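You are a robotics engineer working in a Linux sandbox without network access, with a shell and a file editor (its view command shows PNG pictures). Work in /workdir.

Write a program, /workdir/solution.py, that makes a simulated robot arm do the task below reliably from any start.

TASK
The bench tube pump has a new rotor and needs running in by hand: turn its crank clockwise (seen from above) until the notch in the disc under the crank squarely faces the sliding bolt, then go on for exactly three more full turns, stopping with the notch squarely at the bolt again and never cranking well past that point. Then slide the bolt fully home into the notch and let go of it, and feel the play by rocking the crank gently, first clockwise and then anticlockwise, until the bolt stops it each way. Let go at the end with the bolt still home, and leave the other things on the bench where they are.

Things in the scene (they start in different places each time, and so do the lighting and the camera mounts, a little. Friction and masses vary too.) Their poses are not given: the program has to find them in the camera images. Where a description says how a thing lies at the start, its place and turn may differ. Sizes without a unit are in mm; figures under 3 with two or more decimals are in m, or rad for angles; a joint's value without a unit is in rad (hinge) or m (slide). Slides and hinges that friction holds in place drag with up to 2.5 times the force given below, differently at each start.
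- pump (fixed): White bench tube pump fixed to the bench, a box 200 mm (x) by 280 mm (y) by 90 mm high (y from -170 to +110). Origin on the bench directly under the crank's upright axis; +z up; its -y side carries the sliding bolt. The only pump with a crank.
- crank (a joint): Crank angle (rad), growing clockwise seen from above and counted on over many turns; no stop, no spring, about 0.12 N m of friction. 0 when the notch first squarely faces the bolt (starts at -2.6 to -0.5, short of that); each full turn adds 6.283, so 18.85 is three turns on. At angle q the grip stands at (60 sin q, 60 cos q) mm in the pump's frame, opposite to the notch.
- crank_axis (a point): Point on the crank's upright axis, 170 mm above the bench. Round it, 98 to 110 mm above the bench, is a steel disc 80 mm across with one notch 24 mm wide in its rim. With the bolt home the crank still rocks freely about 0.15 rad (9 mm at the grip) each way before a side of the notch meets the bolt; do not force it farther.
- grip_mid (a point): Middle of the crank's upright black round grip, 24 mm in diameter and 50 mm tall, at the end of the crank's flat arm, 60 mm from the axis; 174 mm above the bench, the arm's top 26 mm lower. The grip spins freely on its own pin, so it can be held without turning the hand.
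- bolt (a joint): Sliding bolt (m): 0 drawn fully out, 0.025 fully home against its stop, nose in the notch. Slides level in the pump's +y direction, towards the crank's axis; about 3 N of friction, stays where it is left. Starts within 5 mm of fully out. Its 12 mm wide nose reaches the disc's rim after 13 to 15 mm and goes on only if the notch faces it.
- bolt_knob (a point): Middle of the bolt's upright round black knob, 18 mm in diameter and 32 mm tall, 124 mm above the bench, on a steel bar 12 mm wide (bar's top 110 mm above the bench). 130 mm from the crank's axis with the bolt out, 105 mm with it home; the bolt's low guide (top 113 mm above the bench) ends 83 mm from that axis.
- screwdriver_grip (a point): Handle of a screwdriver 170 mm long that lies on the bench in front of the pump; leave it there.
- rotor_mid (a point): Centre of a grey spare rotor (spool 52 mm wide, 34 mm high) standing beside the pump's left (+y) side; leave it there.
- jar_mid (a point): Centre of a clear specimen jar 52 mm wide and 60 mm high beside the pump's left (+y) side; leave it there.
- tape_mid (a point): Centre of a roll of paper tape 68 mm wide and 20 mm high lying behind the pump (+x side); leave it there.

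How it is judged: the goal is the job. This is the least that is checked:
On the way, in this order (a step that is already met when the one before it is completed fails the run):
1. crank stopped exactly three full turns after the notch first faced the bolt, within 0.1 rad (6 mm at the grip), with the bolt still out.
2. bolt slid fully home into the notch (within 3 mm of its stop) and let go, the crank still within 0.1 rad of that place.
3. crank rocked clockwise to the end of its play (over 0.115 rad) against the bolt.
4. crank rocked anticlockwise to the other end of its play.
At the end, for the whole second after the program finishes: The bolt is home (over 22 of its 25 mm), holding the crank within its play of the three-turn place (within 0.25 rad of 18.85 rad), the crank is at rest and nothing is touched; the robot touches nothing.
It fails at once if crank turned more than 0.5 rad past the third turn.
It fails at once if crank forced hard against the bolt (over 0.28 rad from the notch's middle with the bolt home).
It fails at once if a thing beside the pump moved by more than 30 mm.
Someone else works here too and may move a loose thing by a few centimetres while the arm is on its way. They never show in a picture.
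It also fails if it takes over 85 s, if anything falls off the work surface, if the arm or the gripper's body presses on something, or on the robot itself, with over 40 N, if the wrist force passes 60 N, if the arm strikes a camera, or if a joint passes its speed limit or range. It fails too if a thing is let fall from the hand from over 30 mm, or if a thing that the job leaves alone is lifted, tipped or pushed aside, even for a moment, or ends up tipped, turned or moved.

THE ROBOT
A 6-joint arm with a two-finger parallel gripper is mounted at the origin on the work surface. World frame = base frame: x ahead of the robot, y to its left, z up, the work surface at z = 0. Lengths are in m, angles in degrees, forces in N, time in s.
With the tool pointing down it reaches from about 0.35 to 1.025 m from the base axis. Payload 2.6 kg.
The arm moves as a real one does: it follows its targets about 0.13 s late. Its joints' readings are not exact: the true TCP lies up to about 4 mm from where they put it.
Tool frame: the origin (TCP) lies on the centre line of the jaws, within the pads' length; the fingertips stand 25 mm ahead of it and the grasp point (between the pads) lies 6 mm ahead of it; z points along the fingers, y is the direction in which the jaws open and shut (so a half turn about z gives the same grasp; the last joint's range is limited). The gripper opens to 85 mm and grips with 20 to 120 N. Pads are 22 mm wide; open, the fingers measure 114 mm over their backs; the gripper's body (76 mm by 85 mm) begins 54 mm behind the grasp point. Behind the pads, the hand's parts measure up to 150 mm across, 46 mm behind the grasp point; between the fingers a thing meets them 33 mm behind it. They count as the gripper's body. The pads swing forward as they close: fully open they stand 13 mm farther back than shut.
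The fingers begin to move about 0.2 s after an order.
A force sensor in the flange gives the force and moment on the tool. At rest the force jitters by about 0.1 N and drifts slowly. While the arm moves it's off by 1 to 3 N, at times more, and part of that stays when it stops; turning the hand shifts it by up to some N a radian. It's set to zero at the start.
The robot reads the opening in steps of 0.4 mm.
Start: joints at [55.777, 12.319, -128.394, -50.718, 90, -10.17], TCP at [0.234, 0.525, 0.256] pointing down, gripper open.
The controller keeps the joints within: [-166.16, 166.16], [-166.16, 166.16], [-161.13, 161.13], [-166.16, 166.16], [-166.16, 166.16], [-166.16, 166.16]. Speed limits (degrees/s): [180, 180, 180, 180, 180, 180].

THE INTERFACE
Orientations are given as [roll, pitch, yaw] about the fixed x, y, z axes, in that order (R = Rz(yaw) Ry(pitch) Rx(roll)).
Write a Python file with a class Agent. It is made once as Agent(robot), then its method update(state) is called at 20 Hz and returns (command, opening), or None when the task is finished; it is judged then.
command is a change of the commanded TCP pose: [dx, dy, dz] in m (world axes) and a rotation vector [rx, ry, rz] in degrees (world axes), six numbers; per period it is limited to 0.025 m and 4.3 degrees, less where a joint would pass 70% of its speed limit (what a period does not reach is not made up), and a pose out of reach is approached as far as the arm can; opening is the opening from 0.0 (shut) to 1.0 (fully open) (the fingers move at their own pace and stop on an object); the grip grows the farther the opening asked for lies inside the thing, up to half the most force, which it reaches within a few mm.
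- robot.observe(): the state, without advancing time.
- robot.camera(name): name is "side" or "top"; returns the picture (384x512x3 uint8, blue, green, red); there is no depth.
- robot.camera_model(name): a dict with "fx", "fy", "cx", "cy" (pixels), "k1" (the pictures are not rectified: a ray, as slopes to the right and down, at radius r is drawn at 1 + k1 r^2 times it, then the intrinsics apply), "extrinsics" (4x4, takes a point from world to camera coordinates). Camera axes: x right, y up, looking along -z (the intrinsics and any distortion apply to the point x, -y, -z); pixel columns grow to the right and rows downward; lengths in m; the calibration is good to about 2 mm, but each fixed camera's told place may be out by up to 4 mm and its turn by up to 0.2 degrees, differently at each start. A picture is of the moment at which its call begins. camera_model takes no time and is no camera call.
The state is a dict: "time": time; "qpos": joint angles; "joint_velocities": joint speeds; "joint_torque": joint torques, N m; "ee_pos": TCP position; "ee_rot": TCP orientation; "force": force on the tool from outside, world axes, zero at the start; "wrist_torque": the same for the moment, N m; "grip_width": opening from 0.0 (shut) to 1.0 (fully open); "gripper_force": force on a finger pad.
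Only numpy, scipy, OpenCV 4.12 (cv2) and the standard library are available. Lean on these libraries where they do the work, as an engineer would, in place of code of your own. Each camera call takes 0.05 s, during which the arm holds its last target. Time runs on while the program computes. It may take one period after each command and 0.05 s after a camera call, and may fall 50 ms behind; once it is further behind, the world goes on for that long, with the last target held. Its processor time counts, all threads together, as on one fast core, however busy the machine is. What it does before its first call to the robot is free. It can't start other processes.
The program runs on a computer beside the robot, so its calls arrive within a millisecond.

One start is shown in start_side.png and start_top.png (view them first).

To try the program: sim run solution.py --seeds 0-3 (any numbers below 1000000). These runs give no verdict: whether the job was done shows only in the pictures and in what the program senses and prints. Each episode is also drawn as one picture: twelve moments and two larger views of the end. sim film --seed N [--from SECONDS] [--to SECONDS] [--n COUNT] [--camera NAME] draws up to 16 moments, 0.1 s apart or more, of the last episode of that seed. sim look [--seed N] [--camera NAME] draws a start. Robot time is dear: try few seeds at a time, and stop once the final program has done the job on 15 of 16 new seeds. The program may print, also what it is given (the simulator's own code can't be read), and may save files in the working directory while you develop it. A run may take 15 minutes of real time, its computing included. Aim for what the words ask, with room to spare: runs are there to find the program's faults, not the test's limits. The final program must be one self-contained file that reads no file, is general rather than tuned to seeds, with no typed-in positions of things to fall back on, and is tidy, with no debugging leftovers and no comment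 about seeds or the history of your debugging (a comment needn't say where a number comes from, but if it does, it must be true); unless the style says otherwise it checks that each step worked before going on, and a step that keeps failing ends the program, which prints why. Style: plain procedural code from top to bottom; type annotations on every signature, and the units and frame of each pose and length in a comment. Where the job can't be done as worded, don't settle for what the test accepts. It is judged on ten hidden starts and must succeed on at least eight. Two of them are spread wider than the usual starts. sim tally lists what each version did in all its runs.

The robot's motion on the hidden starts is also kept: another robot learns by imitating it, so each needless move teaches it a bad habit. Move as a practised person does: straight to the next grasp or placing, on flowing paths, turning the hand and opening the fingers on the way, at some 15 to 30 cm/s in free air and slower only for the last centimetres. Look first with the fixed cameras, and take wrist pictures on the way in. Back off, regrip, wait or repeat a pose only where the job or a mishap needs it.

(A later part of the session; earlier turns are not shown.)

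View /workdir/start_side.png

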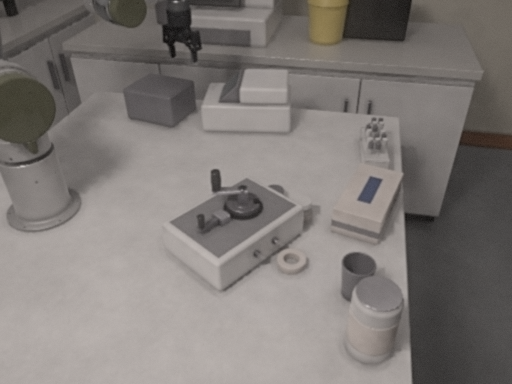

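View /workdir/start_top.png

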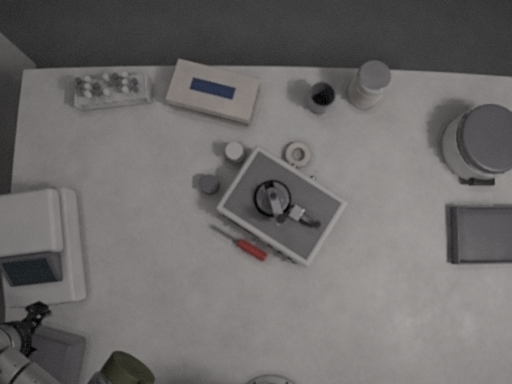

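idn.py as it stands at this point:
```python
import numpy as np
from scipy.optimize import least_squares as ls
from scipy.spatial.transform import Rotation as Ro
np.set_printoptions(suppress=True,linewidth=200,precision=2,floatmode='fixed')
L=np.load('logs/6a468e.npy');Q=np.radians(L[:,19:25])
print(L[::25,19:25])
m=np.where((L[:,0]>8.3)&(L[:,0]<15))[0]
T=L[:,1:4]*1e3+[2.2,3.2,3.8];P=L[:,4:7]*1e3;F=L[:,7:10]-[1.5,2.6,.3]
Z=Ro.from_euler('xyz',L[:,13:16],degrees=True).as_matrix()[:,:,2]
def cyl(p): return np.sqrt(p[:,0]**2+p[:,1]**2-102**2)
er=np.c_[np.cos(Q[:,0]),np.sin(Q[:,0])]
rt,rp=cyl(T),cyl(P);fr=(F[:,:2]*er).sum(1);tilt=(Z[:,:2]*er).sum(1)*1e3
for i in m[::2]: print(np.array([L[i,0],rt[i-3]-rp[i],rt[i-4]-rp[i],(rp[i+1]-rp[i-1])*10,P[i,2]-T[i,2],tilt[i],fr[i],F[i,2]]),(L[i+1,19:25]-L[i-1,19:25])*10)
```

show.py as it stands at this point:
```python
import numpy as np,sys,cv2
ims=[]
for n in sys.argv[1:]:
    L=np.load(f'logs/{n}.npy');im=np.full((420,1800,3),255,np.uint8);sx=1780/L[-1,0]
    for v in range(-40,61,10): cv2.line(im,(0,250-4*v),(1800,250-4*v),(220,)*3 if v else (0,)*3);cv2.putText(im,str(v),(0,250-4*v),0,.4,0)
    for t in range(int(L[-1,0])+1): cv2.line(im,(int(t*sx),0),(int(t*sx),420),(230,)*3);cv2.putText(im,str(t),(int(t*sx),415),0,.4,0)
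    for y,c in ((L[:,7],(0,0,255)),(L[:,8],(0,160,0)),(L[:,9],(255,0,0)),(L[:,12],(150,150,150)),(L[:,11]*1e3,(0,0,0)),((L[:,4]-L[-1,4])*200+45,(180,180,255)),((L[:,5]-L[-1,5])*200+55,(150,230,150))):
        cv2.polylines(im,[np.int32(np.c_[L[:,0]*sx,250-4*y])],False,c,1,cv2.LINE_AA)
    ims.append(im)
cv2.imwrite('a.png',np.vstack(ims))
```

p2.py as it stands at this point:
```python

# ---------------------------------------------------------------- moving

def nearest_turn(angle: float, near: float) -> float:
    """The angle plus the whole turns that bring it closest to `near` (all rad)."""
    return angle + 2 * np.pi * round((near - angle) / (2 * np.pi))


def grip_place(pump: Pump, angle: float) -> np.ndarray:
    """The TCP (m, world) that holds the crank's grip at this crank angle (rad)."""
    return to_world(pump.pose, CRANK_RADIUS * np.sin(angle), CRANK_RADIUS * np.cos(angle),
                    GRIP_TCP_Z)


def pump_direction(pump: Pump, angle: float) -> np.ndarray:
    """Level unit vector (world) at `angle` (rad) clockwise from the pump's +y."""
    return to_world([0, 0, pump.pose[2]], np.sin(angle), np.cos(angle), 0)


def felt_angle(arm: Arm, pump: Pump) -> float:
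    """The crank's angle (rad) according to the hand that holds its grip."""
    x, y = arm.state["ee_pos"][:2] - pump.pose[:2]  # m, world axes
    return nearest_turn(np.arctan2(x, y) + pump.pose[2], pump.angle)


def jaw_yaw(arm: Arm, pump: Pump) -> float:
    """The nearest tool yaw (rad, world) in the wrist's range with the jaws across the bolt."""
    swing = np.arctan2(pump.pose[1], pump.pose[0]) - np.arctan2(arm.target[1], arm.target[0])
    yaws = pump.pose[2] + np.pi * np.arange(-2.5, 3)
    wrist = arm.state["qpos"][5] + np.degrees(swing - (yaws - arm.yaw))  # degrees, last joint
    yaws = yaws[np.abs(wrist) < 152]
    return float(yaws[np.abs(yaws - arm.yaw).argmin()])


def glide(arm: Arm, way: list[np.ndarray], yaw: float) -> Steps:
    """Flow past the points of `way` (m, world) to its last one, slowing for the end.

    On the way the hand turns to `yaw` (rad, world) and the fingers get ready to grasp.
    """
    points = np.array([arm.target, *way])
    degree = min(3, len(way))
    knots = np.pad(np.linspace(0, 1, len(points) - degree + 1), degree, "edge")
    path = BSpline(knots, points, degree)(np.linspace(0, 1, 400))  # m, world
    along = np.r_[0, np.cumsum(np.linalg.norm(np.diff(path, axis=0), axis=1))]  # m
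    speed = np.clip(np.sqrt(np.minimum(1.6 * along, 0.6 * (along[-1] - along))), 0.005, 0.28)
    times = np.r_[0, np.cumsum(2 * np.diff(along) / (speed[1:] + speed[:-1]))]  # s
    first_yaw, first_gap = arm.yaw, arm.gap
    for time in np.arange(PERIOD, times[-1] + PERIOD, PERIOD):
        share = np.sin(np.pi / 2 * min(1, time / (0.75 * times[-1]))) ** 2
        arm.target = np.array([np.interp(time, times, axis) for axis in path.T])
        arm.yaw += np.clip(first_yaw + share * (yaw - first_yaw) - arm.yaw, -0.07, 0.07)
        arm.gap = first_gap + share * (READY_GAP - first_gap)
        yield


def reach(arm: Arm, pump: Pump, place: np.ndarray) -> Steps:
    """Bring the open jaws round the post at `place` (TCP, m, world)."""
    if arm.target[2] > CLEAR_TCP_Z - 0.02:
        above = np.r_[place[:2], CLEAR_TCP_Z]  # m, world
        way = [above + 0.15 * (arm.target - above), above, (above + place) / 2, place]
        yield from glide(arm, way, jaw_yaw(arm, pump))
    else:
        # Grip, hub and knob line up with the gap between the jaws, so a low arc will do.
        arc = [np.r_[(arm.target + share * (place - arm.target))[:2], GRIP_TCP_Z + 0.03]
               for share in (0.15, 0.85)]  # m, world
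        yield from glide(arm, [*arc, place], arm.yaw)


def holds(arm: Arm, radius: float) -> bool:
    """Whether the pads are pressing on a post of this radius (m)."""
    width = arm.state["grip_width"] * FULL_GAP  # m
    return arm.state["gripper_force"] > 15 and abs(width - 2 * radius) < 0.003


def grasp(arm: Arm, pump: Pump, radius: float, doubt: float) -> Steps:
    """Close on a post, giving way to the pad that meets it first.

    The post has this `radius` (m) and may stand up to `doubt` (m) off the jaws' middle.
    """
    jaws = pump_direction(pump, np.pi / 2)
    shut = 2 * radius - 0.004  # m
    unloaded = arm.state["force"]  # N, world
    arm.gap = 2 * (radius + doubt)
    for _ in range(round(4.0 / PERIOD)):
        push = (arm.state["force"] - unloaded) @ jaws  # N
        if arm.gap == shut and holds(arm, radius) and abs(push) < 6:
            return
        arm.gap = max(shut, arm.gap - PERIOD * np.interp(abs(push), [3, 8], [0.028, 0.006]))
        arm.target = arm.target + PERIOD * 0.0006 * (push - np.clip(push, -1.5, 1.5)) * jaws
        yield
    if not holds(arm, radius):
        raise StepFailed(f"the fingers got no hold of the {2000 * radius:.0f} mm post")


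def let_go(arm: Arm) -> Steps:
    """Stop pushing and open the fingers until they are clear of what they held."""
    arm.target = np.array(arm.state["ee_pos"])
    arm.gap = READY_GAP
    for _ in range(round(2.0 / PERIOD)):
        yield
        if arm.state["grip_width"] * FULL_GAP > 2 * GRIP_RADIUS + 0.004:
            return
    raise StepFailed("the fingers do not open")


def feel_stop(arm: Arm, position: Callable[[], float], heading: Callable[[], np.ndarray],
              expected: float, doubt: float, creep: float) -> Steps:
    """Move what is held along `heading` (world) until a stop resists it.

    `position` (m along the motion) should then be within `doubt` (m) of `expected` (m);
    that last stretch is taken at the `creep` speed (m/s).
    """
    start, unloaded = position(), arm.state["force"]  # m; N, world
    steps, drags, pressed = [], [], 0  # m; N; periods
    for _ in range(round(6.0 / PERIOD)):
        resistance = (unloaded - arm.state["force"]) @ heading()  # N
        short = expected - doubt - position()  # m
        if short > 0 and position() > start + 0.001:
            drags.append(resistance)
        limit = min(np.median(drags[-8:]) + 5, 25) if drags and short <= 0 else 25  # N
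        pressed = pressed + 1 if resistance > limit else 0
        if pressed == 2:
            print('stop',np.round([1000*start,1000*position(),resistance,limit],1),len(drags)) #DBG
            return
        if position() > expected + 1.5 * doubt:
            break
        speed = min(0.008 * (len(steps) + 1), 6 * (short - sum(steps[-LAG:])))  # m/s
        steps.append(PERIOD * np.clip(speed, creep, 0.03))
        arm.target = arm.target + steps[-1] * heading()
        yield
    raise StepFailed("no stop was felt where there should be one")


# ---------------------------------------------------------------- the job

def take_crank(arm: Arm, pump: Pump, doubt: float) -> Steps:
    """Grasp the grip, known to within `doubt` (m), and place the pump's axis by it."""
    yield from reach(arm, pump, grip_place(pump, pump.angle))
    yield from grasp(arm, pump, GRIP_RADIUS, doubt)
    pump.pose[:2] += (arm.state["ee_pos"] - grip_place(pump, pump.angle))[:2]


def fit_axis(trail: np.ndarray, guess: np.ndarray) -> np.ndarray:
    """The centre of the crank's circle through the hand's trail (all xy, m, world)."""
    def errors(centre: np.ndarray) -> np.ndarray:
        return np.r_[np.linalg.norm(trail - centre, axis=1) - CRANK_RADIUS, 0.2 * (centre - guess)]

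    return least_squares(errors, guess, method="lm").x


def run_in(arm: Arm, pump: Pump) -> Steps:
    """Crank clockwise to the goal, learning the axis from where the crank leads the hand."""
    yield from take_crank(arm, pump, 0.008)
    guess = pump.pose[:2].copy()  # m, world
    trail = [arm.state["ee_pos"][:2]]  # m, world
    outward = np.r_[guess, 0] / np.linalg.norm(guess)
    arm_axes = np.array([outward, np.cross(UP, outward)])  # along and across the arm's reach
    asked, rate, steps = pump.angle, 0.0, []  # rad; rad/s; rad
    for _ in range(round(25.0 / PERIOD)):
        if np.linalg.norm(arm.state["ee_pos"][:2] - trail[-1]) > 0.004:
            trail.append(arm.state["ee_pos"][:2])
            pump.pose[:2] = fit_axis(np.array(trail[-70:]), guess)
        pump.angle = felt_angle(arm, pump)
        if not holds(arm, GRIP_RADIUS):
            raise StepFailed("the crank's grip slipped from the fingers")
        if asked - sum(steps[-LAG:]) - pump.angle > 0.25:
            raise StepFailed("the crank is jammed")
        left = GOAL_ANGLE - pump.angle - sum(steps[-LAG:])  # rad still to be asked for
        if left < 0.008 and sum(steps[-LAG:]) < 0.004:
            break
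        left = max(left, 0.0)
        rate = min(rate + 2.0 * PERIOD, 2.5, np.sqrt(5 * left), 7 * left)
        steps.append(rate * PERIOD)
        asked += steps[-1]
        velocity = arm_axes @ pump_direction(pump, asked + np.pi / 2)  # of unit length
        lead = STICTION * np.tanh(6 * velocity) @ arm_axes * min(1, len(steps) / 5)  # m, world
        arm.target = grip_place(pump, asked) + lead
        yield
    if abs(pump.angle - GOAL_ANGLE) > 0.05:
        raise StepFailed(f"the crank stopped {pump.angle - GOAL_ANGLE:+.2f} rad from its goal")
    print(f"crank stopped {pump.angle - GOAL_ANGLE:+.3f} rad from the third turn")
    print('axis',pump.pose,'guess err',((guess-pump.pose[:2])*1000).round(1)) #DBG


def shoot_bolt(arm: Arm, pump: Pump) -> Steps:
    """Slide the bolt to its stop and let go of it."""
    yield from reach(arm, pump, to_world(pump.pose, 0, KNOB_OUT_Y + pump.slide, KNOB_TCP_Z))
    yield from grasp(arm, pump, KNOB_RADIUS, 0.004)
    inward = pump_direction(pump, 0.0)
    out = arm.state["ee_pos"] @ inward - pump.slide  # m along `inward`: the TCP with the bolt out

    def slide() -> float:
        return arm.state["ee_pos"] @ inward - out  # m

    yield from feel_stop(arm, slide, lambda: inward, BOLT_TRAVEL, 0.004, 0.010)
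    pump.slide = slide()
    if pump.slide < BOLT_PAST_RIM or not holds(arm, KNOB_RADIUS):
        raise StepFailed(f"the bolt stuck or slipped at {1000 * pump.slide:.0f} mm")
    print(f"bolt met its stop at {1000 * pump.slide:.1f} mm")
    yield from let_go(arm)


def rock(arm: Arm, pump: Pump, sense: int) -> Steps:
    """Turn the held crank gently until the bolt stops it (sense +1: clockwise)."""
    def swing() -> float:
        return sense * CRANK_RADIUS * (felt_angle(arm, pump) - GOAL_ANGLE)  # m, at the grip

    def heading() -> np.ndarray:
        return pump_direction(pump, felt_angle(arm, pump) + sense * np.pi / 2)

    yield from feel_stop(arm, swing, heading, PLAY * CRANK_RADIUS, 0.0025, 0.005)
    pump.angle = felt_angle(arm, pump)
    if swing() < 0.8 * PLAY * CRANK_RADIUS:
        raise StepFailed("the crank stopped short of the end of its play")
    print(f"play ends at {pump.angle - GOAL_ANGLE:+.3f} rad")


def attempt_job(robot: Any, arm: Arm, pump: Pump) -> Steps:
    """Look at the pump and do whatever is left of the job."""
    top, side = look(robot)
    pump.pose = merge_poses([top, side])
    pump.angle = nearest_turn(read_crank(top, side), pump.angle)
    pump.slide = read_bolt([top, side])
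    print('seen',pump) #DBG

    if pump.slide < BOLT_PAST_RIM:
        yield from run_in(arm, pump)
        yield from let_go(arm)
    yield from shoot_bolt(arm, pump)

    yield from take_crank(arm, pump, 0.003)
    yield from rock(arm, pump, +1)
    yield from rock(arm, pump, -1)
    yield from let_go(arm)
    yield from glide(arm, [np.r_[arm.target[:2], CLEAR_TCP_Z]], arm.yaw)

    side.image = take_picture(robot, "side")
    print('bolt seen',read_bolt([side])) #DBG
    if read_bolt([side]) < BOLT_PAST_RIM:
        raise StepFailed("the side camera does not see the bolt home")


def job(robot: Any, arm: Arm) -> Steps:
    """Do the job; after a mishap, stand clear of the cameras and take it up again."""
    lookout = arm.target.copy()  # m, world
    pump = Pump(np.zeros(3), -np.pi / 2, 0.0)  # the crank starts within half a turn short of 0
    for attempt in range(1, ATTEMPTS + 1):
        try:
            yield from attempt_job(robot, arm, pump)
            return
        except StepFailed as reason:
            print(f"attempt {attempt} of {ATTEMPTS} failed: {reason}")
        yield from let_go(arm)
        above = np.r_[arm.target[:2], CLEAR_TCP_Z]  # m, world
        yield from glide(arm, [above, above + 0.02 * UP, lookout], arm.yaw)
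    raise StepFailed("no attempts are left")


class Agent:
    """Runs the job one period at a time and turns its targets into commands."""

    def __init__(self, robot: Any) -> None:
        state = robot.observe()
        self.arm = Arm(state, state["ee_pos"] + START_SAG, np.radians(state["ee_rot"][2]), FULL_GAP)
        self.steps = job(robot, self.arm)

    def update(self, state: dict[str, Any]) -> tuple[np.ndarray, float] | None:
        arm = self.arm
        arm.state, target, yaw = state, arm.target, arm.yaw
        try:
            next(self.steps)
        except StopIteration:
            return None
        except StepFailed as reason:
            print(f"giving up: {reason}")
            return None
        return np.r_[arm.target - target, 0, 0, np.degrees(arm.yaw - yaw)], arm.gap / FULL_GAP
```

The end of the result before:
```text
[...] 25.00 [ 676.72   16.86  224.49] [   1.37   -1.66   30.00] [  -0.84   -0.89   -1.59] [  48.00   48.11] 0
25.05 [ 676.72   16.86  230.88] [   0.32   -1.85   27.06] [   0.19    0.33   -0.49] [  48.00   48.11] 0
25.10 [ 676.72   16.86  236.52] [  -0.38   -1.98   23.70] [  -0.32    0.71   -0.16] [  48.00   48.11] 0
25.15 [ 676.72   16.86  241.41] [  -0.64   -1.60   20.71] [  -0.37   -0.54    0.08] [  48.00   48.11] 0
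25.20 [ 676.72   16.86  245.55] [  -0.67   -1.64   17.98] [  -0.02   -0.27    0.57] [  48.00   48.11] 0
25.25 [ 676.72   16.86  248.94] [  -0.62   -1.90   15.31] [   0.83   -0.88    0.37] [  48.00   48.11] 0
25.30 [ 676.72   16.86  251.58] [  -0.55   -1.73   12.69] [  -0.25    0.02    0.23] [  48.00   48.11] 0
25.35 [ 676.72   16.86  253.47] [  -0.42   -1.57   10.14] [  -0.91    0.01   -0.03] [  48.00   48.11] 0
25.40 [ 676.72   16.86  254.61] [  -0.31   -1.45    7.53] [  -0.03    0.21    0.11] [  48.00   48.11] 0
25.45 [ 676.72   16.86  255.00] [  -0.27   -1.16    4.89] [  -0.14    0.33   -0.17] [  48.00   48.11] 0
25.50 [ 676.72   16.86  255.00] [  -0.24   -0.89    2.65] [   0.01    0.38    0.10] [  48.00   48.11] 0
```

```bash
cd /workdir; cat > idn.py <<'E'
import numpy as np,sys
np.set_printoptions(suppress=True,linewidth=200,precision=4)
for n,a,b in [('952733',4.6,13.6),('6a468e',4.5,7)]:
    L=np.load(f'logs/{n}.npy');m=np.where((L[:,0]>a)&(L[:,0]<b))[0]
    c=(L[m,4:6].max(0)+L[m,4:6].min(0))/2;o=c/np.linalg.norm(c)
    j=np.radians(L[m,19].mean())
    for nm,ax,fx in (('r',o,o),('t',np.array([-o[1],o[0]]),np.array([-o[1],o[0]])),('tj',np.array([-np.sin(j),np.cos(j)]),np.array([-o[1],o[0]]))):
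        T=L[:,1:3]@ax*1e3;P=L[:,4:6]@ax*1e3;F=L[:,7:9]@fx
        if nm=='r': T=np.linalg.norm(L[:,1:3],axis=1)*1e3;P=np.linalg.norm(L[:,4:6],axis=1)*1e3
        v=np.gradient(P)*20;ac=np.gradient(v)*20
        k=m[abs(v[m])>12]
        X=np.c_[np.ones(len(k)),np.sign(v[k]),-F[k],v[k],ac[k],L[k,9]]
        y=.5*(T[k-3]+T[k-4])-P[k]
        for cols in ([0,1,2,3,4],[0,1,2,3,4,5]):
            w=np.linalg.lstsq(X[:,cols],y,rcond=None)[0];print(n,nm,w,(X[:,cols]@w-y).std().round(3))
E
python3 idn.py
```

```text
952733 r [-0.6818  1.2616  0.0301  0.0012 -0.0004] 0.297
952733 r [ 0.2667  0.9557  0.1413 -0.0028 -0.0013 -0.1099] 0.235
952733 t [ 0.349   0.934   0.1742  0.0127 -0.0009] 0.577
952733 t [-0.2638  1.1874  0.1888  0.0088 -0.0015  0.0466] 0.512
952733 tj [ 0.3253  1.2822  0.2067  0.0089 -0.0011] 0.483
952733 tj [-0.2898  1.5364  0.233   0.0048 -0.0019  0.0477] 0.4
6a468e r [-0.9057  1.4795  0.0752 -0.0028 -0.0002] 0.215
6a468e r [ 0.3753  1.313   0.1635 -0.0067 -0.0008 -0.0904] 0.153
6a468e t [ 2.376   1.7038  0.2601 -0.0014 -0.0001] 0.478
6a468e t [ 1.479   1.6809  0.2774 -0.0038 -0.0013  0.0483] 0.322
6a468e tj [ 2.2296  1.6357  0.2555 -0.0001 -0.0007] 0.509
6a468e tj [ 1.1787  1.6904  0.2715 -0.0027 -0.0023  0.0552] 0.314
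```

```bash
cd /workdir; cp logs/952733.npy logs/A0.npy; cp logs/6a468e.npy logs/A1.npy; python3 - <<'E'
s=open('p2.py').read()
s=s.replace("rate + 2.0 * PERIOD, 2.5,","rate + 2.0 * PERIOD, 1.5,")
s=s.replace('''    unloaded = arm.state["force"]  # N, world
    arm.gap = 2''','''    arm.unloaded = unloaded = arm.state["force"]  # N, world
    arm.gap = 2''')
a=s.index("        lead = STICTION");b=s.index("        yield\n",a)
s=s[:a]+'''        l=np.array([.00115,.0016])*np.tanh(velocity/.05)+np.array([.00055,.0009])*velocity
        lead=l@arm_axes+.45*l[0]*UP
        f=arm.state['force']-arm.unloaded
        if np.linalg.norm(f)>45: return
        if len(steps)==1: zb=0;di=np.zeros(3);rng=np.random.default_rng(0)
        zb+=f[2]*PERIOD*0.00004
        if asked>4.5: di=.8*di+.6*rng.normal(size=3)*[.0003,.0006,.0002]
        arm.target = grip_place(pump, asked) + lead+zb*UP+di
'''+s[b:]
s=s.replace("        yield from let_go(arm)\n    yield from shoot","        yield from let_go(arm)\n        return\n    yield from shoot")
open('x2.py','w').write(s)
E
cat p1.py x2.py logw.py > dev.py; sim run dev.py --seeds 0-1; cp logs/952733.npy logs/B0.npy; cp logs/6a468e.npy logs/B1.npy;python3 show.py B0 B1
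```

View /workdir/a.png

```text
seed 0: ran (20.1 s)
  peaks (forces smoothed over 0.04 s; joint_speed as a share of its limit): {'wrist_N': 35.4, 'joint_speed': 0.18}
  printed:
    seen Pump(pose=array([ 0.66676267, -0.03992366, -0.42723387]), angle=-0.8923889803847711, slide=0.005250000000000008)
    crank stopped -0.005 rad from the third turn
    axis [ 0.6620038  -0.04117656 -0.42723387] guess err [3.9 1.5]
    ID 952733
seed 1: ran (20.65 s)
  peaks (forces smoothed over 0.04 s; joint_speed as a share of its limit): {'wrist_N': 40.25, 'joint_speed': 0.37}
  printed:
    seen Pump(pose=array([0.54068881, 0.03024243, 0.33407272]), angle=-1.972388980384748, slide=0.0025000000000000057)
    crank stopped +0.003 rad from the third turn
    axis [0.5388013  0.02885613 0.33407272] guess err [ 1.2 -0.6]
    ID 6a468e
seed 0 drawn, picture: /workdir/pics/film_29_0.png
seed 1 drawn, picture: /workdir/pics/film_29_1.png
2 run
```

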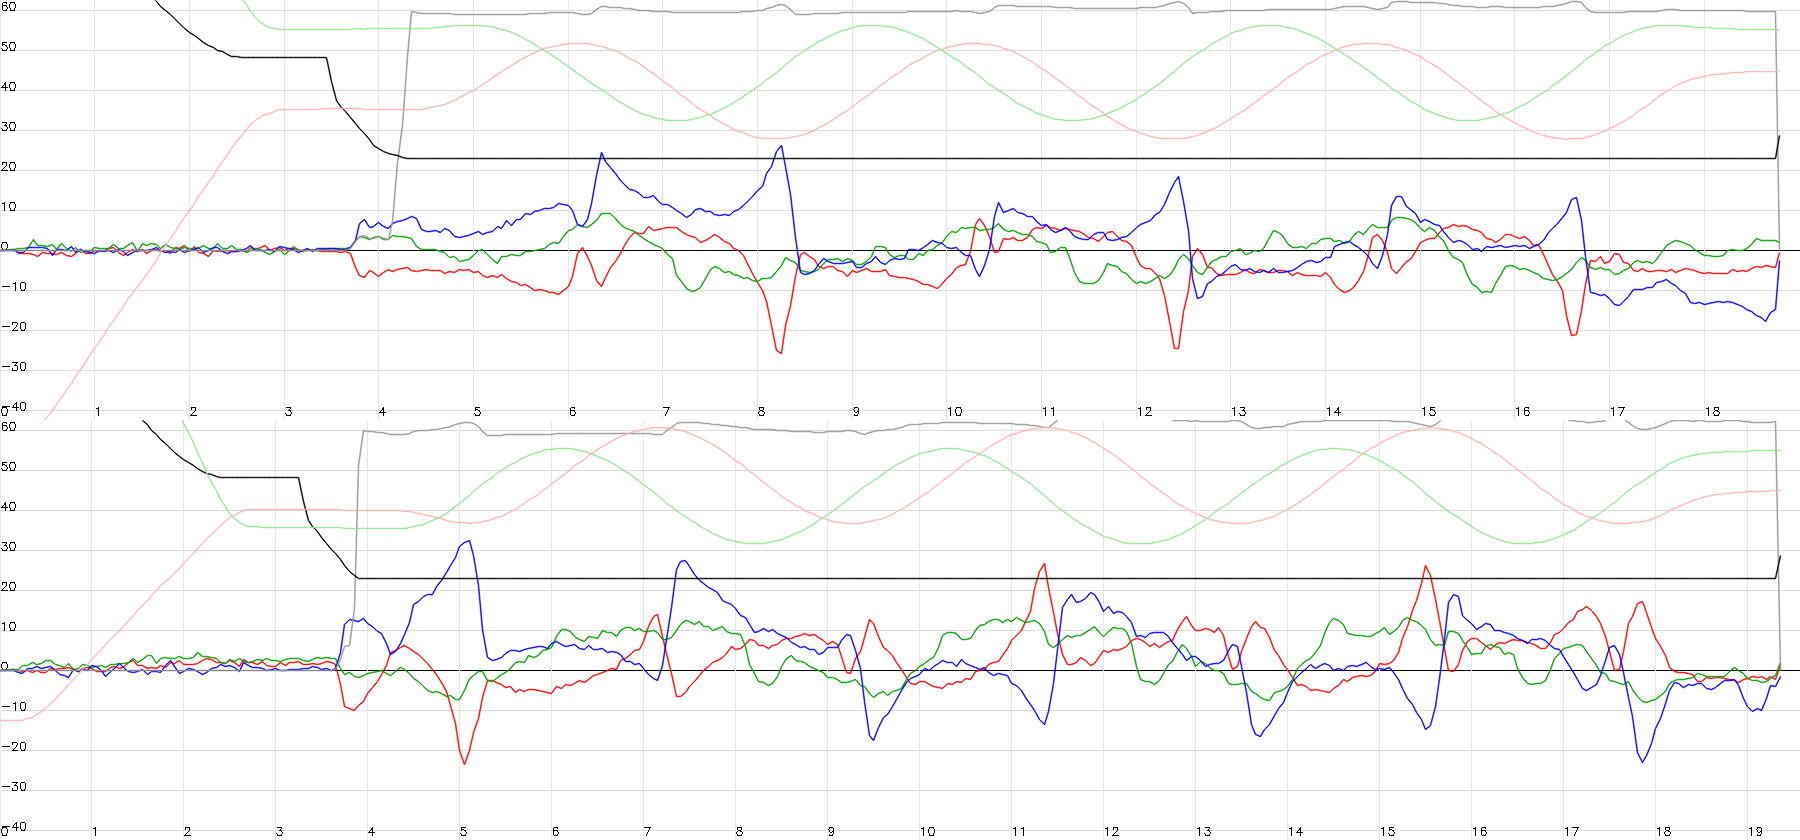

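```bash
cd /workdir; cat > kin.py <<'E'
import numpy as np,cv2,sys
from scipy.optimize import least_squares as ls
from scipy.spatial.transform import Rotation as Ro
np.set_printoptions(suppress=True,linewidth=200,precision=4)
def rot(a,q): return Ro.from_euler(a,q[:,None])
def fk(Q,p):
    R1=rot('z',Q[:,0]);R2=R1*rot('y',Q[:,1]);R3=R2*rot('y',-Q[:,2]);R4=R3*rot('y',Q[:,3]);R5=R4*rot('z',SG*(Q[:,4]-np.pi/2));R6=R5*Ro.from_euler('y',np.pi/2)*rot('z',Q[:,5]+np.pi)
    return np.array([0,0,p[0]])+R2.apply([0,0,p[1]])+R3.apply([0,0,p[2]])+R4.apply([0,p[3],p[4]])+R6.apply([0,0,p[5]]),R6
L=np.vstack([np.load(f'logs/{n}.npy') for n in ('A0','B1')]);Q=np.radians(L[:,19:25]);RR=Ro.from_euler('xyz',L[:,13:16],degrees=True)
best=[]
for SG in (1,-1):
    r=ls(lambda p:(fk(Q,p)[0]-L[:,4:7]).ravel(),[.2,.5,.5,.1,.1,.25]);best.append(((fk(Q,r.x)[1]*RR.inv()).magnitude().max(),SG,r.x,r.fun.std()))
_,SG,P,_=min(best);print(min(best))
def jac(Q):
    x,R=fk(Q,P);J=[]
    for j in range(6):
        x2,R2=fk(Q+1e-6*np.eye(6)[j],P);J.append(np.c_[x2-x,(R2*R.inv()).as_rotvec()]/1e-6)
    return np.stack(J,-1)
if __name__=='__main__':
  ims=[]
  for n,a,b,yaw in [('A0',4.6,13.6,-.42723),('B0',4.6,18,-.42723),('B1',4.5,18.5,.33407)]:
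    L=np.load(f'logs/{n}.npy');Q=np.radians(L[:,19:25]);Qt=Q.copy();Rt=Ro.from_euler('xyz',[np.pi,0,yaw+np.pi/2])
    for _ in range(6):
        x,R=fk(Qt,P);Qt+=np.linalg.solve(jac(Qt),np.c_[L[:,1:4]-x,(Rt*R.inv()).as_rotvec()][...,None])[...,0]
    k=np.argmax(L[:,12]>0.3)-3;F=L[:,7:10]-L[k-4:k,7:10].mean(0);M=L[:,16:19]-L[k-4:k,16:19].mean(0)-np.cross([0,0,-.2],F)
    tau=np.einsum('nij,ni->nj',jac(Q),np.c_[F,M*0]);m=np.where((L[:,0]>a)&(L[:,0]<b))[0]
    v=np.gradient(Q,axis=0)*20;ac=np.gradient(v,axis=0)*20
    im=np.full((500,1800,3),255,np.uint8);cv2.line(im,(0,250),(1800,250),0)
    for j in range(6):
        k=m[abs(v[m,j])>.012];y=(.5*(Qt[k-3,j]+Qt[k-4,j])-Q[k,j])*1e3
        X=np.c_[np.ones(len(k)),np.sign(v[k,j]),-tau[k,j],v[k,j],ac[k,j],L[k,0]-10];w=np.linalg.lstsq(X,y,rcond=None)[0];print(n,j+1,w,(X@w-y).std().round(3),y.std().round(2))
        if j<5: cv2.polylines(im,[np.int32(np.c_[(L[m,0]-4)*120,250-30e3*(.5*(Qt[m-3,j]+Qt[m-4,j])-Q[m,j])])],False,[(0,160,0),(255,0,0),(255,200,0),(0,0,255),(0,0,0)][j],1,cv2.LINE_AA)
    ims.append(im)
  cv2.imwrite('a.png',np.vstack(ims))
E
python3 kin.py
```

View /workdir/a.png

```text
(np.float64(4.735153796895981e-13), 1, array([0.3252, 0.4438, 0.374 , 0.1015, 0.2344, 0.2131]), np.float64(1.1307103112905716e-16))
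A0 1 [ 0.5907  2.201   0.3853  1.7486 -1.2259 -0.0162] 0.499 3.42
A0 2 [-1.516   1.8903  0.002   3.7631 -0.5357  0.0284] 0.485 2.4
A0 3 [ 3.0783  3.1412  0.4685 -3.7648 -2.0371 -0.0286] 0.702 3.8
A0 4 [  6.5954   2.3314   0.2483 -11.905   -2.743   -0.0238] 0.481 1.51
A0 5 [ 0.1557  0.9283  3.206  12.7963 -0.6616  0.085 ] 1.045 4.05
A0 6 [        2.6463         2.9938 -20235282.1777        -8.0769        -2.1294         0.0127] 0.321 2.16
B0 1 [-0.584   2.5185  0.4358  2.2162 -0.445   0.0381] 0.485 3.85
B0 2 [-3.5827  1.9158  0.1015  6.2893  0.023  -0.0121] 0.559 2.19
B0 3 [-1.4826  4.0768  0.2311 -2.5639 -0.889  -0.2796] 0.59 4.67
B0 4 [  0.4595   3.7521   1.3475 -10.343   -0.4704  -0.1595] 0.769 2.27
B0 5 [-0.4322  0.1046  2.7792 37.4143  0.8196  0.0116] 0.659 2.83
B0 6 [      0.3019       2.8491 9558754.4295      -6.6284      -1.0147      -0.0937] 0.364 2.21
B1 1 [ 2.0012  2.8228  0.56   -4.2654 -2.4002 -0.0096] 0.433 3.91
B1 2 [-3.4624  1.7032  0.1151  9.4984 -0.7267 -0.0808] 0.551 2.27
B1 3 [ 3.716   3.3325  0.5264 -4.7893 -2.7997 -0.0058] 0.367 4.48
B1 4 [  3.263    4.0771   1.5581 -10.5374  -0.6374   0.0216] 0.371 1.62
B1 5 [-0.692  -0.0996  3.0858 38.2185 -0.0501 -0.1085] 0.769 4.19
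B1 6 [        2.0881         2.9059 -52515334.36          -8.1088        -1.7619         0.0069] 0.276 2.02
```

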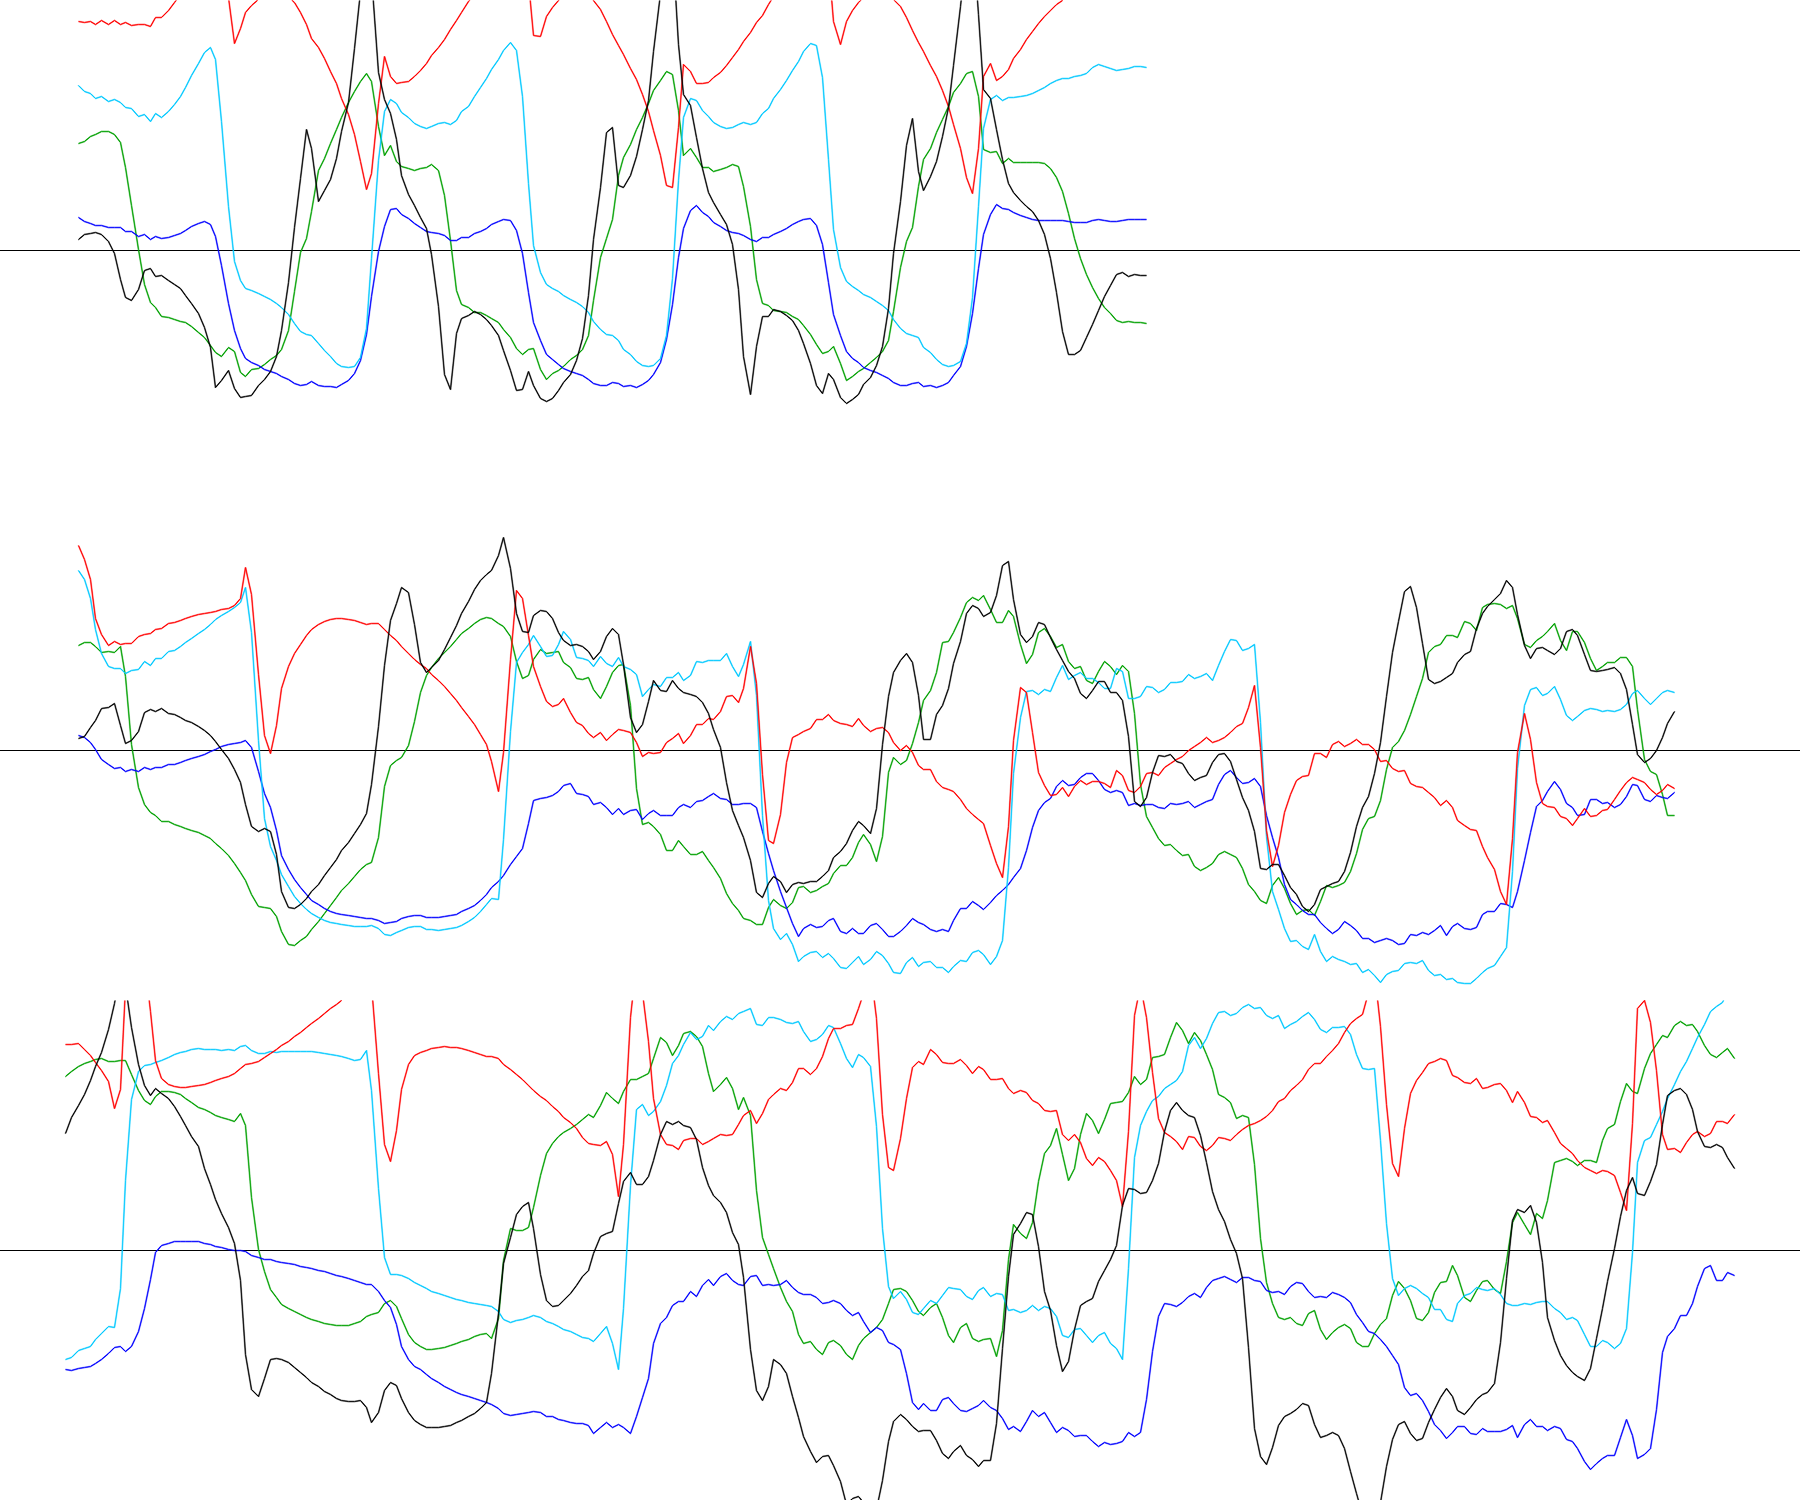

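```bash
cd /workdir; cat > idn.py <<'E'
import numpy as np,sys,cv2
np.set_printoptions(suppress=True,linewidth=200,precision=4)
names=sys.argv[1:];D=[]
for n in names:
    L=np.load(f'logs/{n}.npy');k0=np.argmax(L[:,12]>50);k1=k0+np.argmax(np.r_[L[k0:,12],0]<20);m=np.arange(k0+14,k1-3)
    k=np.argmax(L[:,12]>0.3)-3;F=L[:,7:10]-L[k-4:k,7:10].mean(0)
    j=np.radians(L[:,19]);o=np.c_[np.cos(j),np.sin(j),0*j];p=L[:,4:7]*[1,1,0];p/=np.linalg.norm(p,axis=1)[:,None]
    B=np.stack([p,np.cross([0,0,1],p),0*p+[0,0,1]],1)
    v=np.gradient(L[:,4:7],axis=0)*2e4;ac=np.gradient(v,axis=0)*20
    e=(.5*(np.roll(L[:,1:4],3,0)+np.roll(L[:,1:4],4,0))-L[:,4:7])*1e3
    D.append([np.einsum('nij,nj->ni',B,a)[m] for a in (e,v,ac,F)])
im=np.full((300*len(D),1800,3),255,np.uint8)
for ax in range(3):
    Xs=[];ys=[];a=1 if ax==1 else 0;ks=[]
    for i,(e,v,ac,F) in enumerate(D):
        k=abs(v[:,a])>12;ks.append(k)
        Xs.append(np.c_[np.sign(v[:,a]),-F,v[:,a],ac[:,a],np.tile(np.eye(len(D))[i],(len(e),1))][k]);ys.append(e[k,ax])
        w=np.linalg.lstsq(Xs[-1],ys[-1],rcond=None)[0];print('   ',names[i],w[:6],w[6+i].round(2),(Xs[-1]@w-ys[-1]).std().round(3))
    X=np.vstack(Xs);y=np.concatenate(ys);w=np.linalg.lstsq(X,y,rcond=None)[0];print('rtz'[ax],w,(X@w-y).std().round(3))
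    for i in range(len(D)):
        cv2.line(im,(0,150+300*i),(1800,150+300*i),0)
        cv2.polylines(im,[np.int32(np.c_[np.where(ks[i])[0]*6,150+300*i-60*(ys[i]-Xs[i]@w)])],False,[(0,0,255),(0,160,0),(255,0,0)][ax],1,cv2.LINE_AA)
cv2.imwrite('a.png',im)
E
python3 idn.py A0 A1 B0 B1
```

View /workdir/a.png

```text
    A0 [ 0.8299  0.1794 -0.0434  0.1532 -0.0051 -0.0009] 0.66 0.177
    A1 [ 1.153   0.1763 -0.0143  0.1136 -0.0059 -0.0005] 0.35 0.113
    B0 [ 1.5571  0.0643 -0.0086  0.0321  0.002   0.001 ] -0.66 0.217
    B1 [ 0.9146  0.2025 -0.032   0.1569 -0.0036 -0.0013] 1.53 0.234
r [ 1.3082  0.1375 -0.0084  0.0974 -0.0041 -0.0009  0.1067  0.2577 -0.6959  1.2107] 0.347
    A0 [0.9009 0.0775 0.1704 0.0453 0.0109 0.0003] 0.63 0.49
    A1 [ 0.9177  0.0155  0.2819 -0.0258  0.0035 -0.0016] 1.17 0.515
    B0 [1.0157 0.0317 0.2358 0.0148 0.0167 0.0008] -0.46 0.468
    B1 [ 1.1586  0.0494  0.2085 -0.0042  0.0061 -0.0005] 0.41 0.531
t [ 1.2413  0.0362  0.2135 -0.002   0.0079 -0.0007  0.2128  1.3545 -0.5346  0.3881] 0.628
    A0 [-0.0076 -0.0021 -0.0032 -0.0132  0.0001 -0.0001] -0.21 0.014
    A1 [-0.018   0.0033 -0.0028 -0.0083 -0.0002 -0.0001] -0.59 0.006
    B0 [ 0.0882  0.0545 -0.0242  0.0673 -0.0003  0.0006] 1.4 0.307
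    B1 [-0.1605  0.1098 -0.0564  0.1332 -0.0058 -0.0005] 2.09 0.361
z [-0.0103  0.0936 -0.0304  0.1011 -0.0054 -0.0002  0.8359  0.7722  1.395   1.9656] 0.356
```

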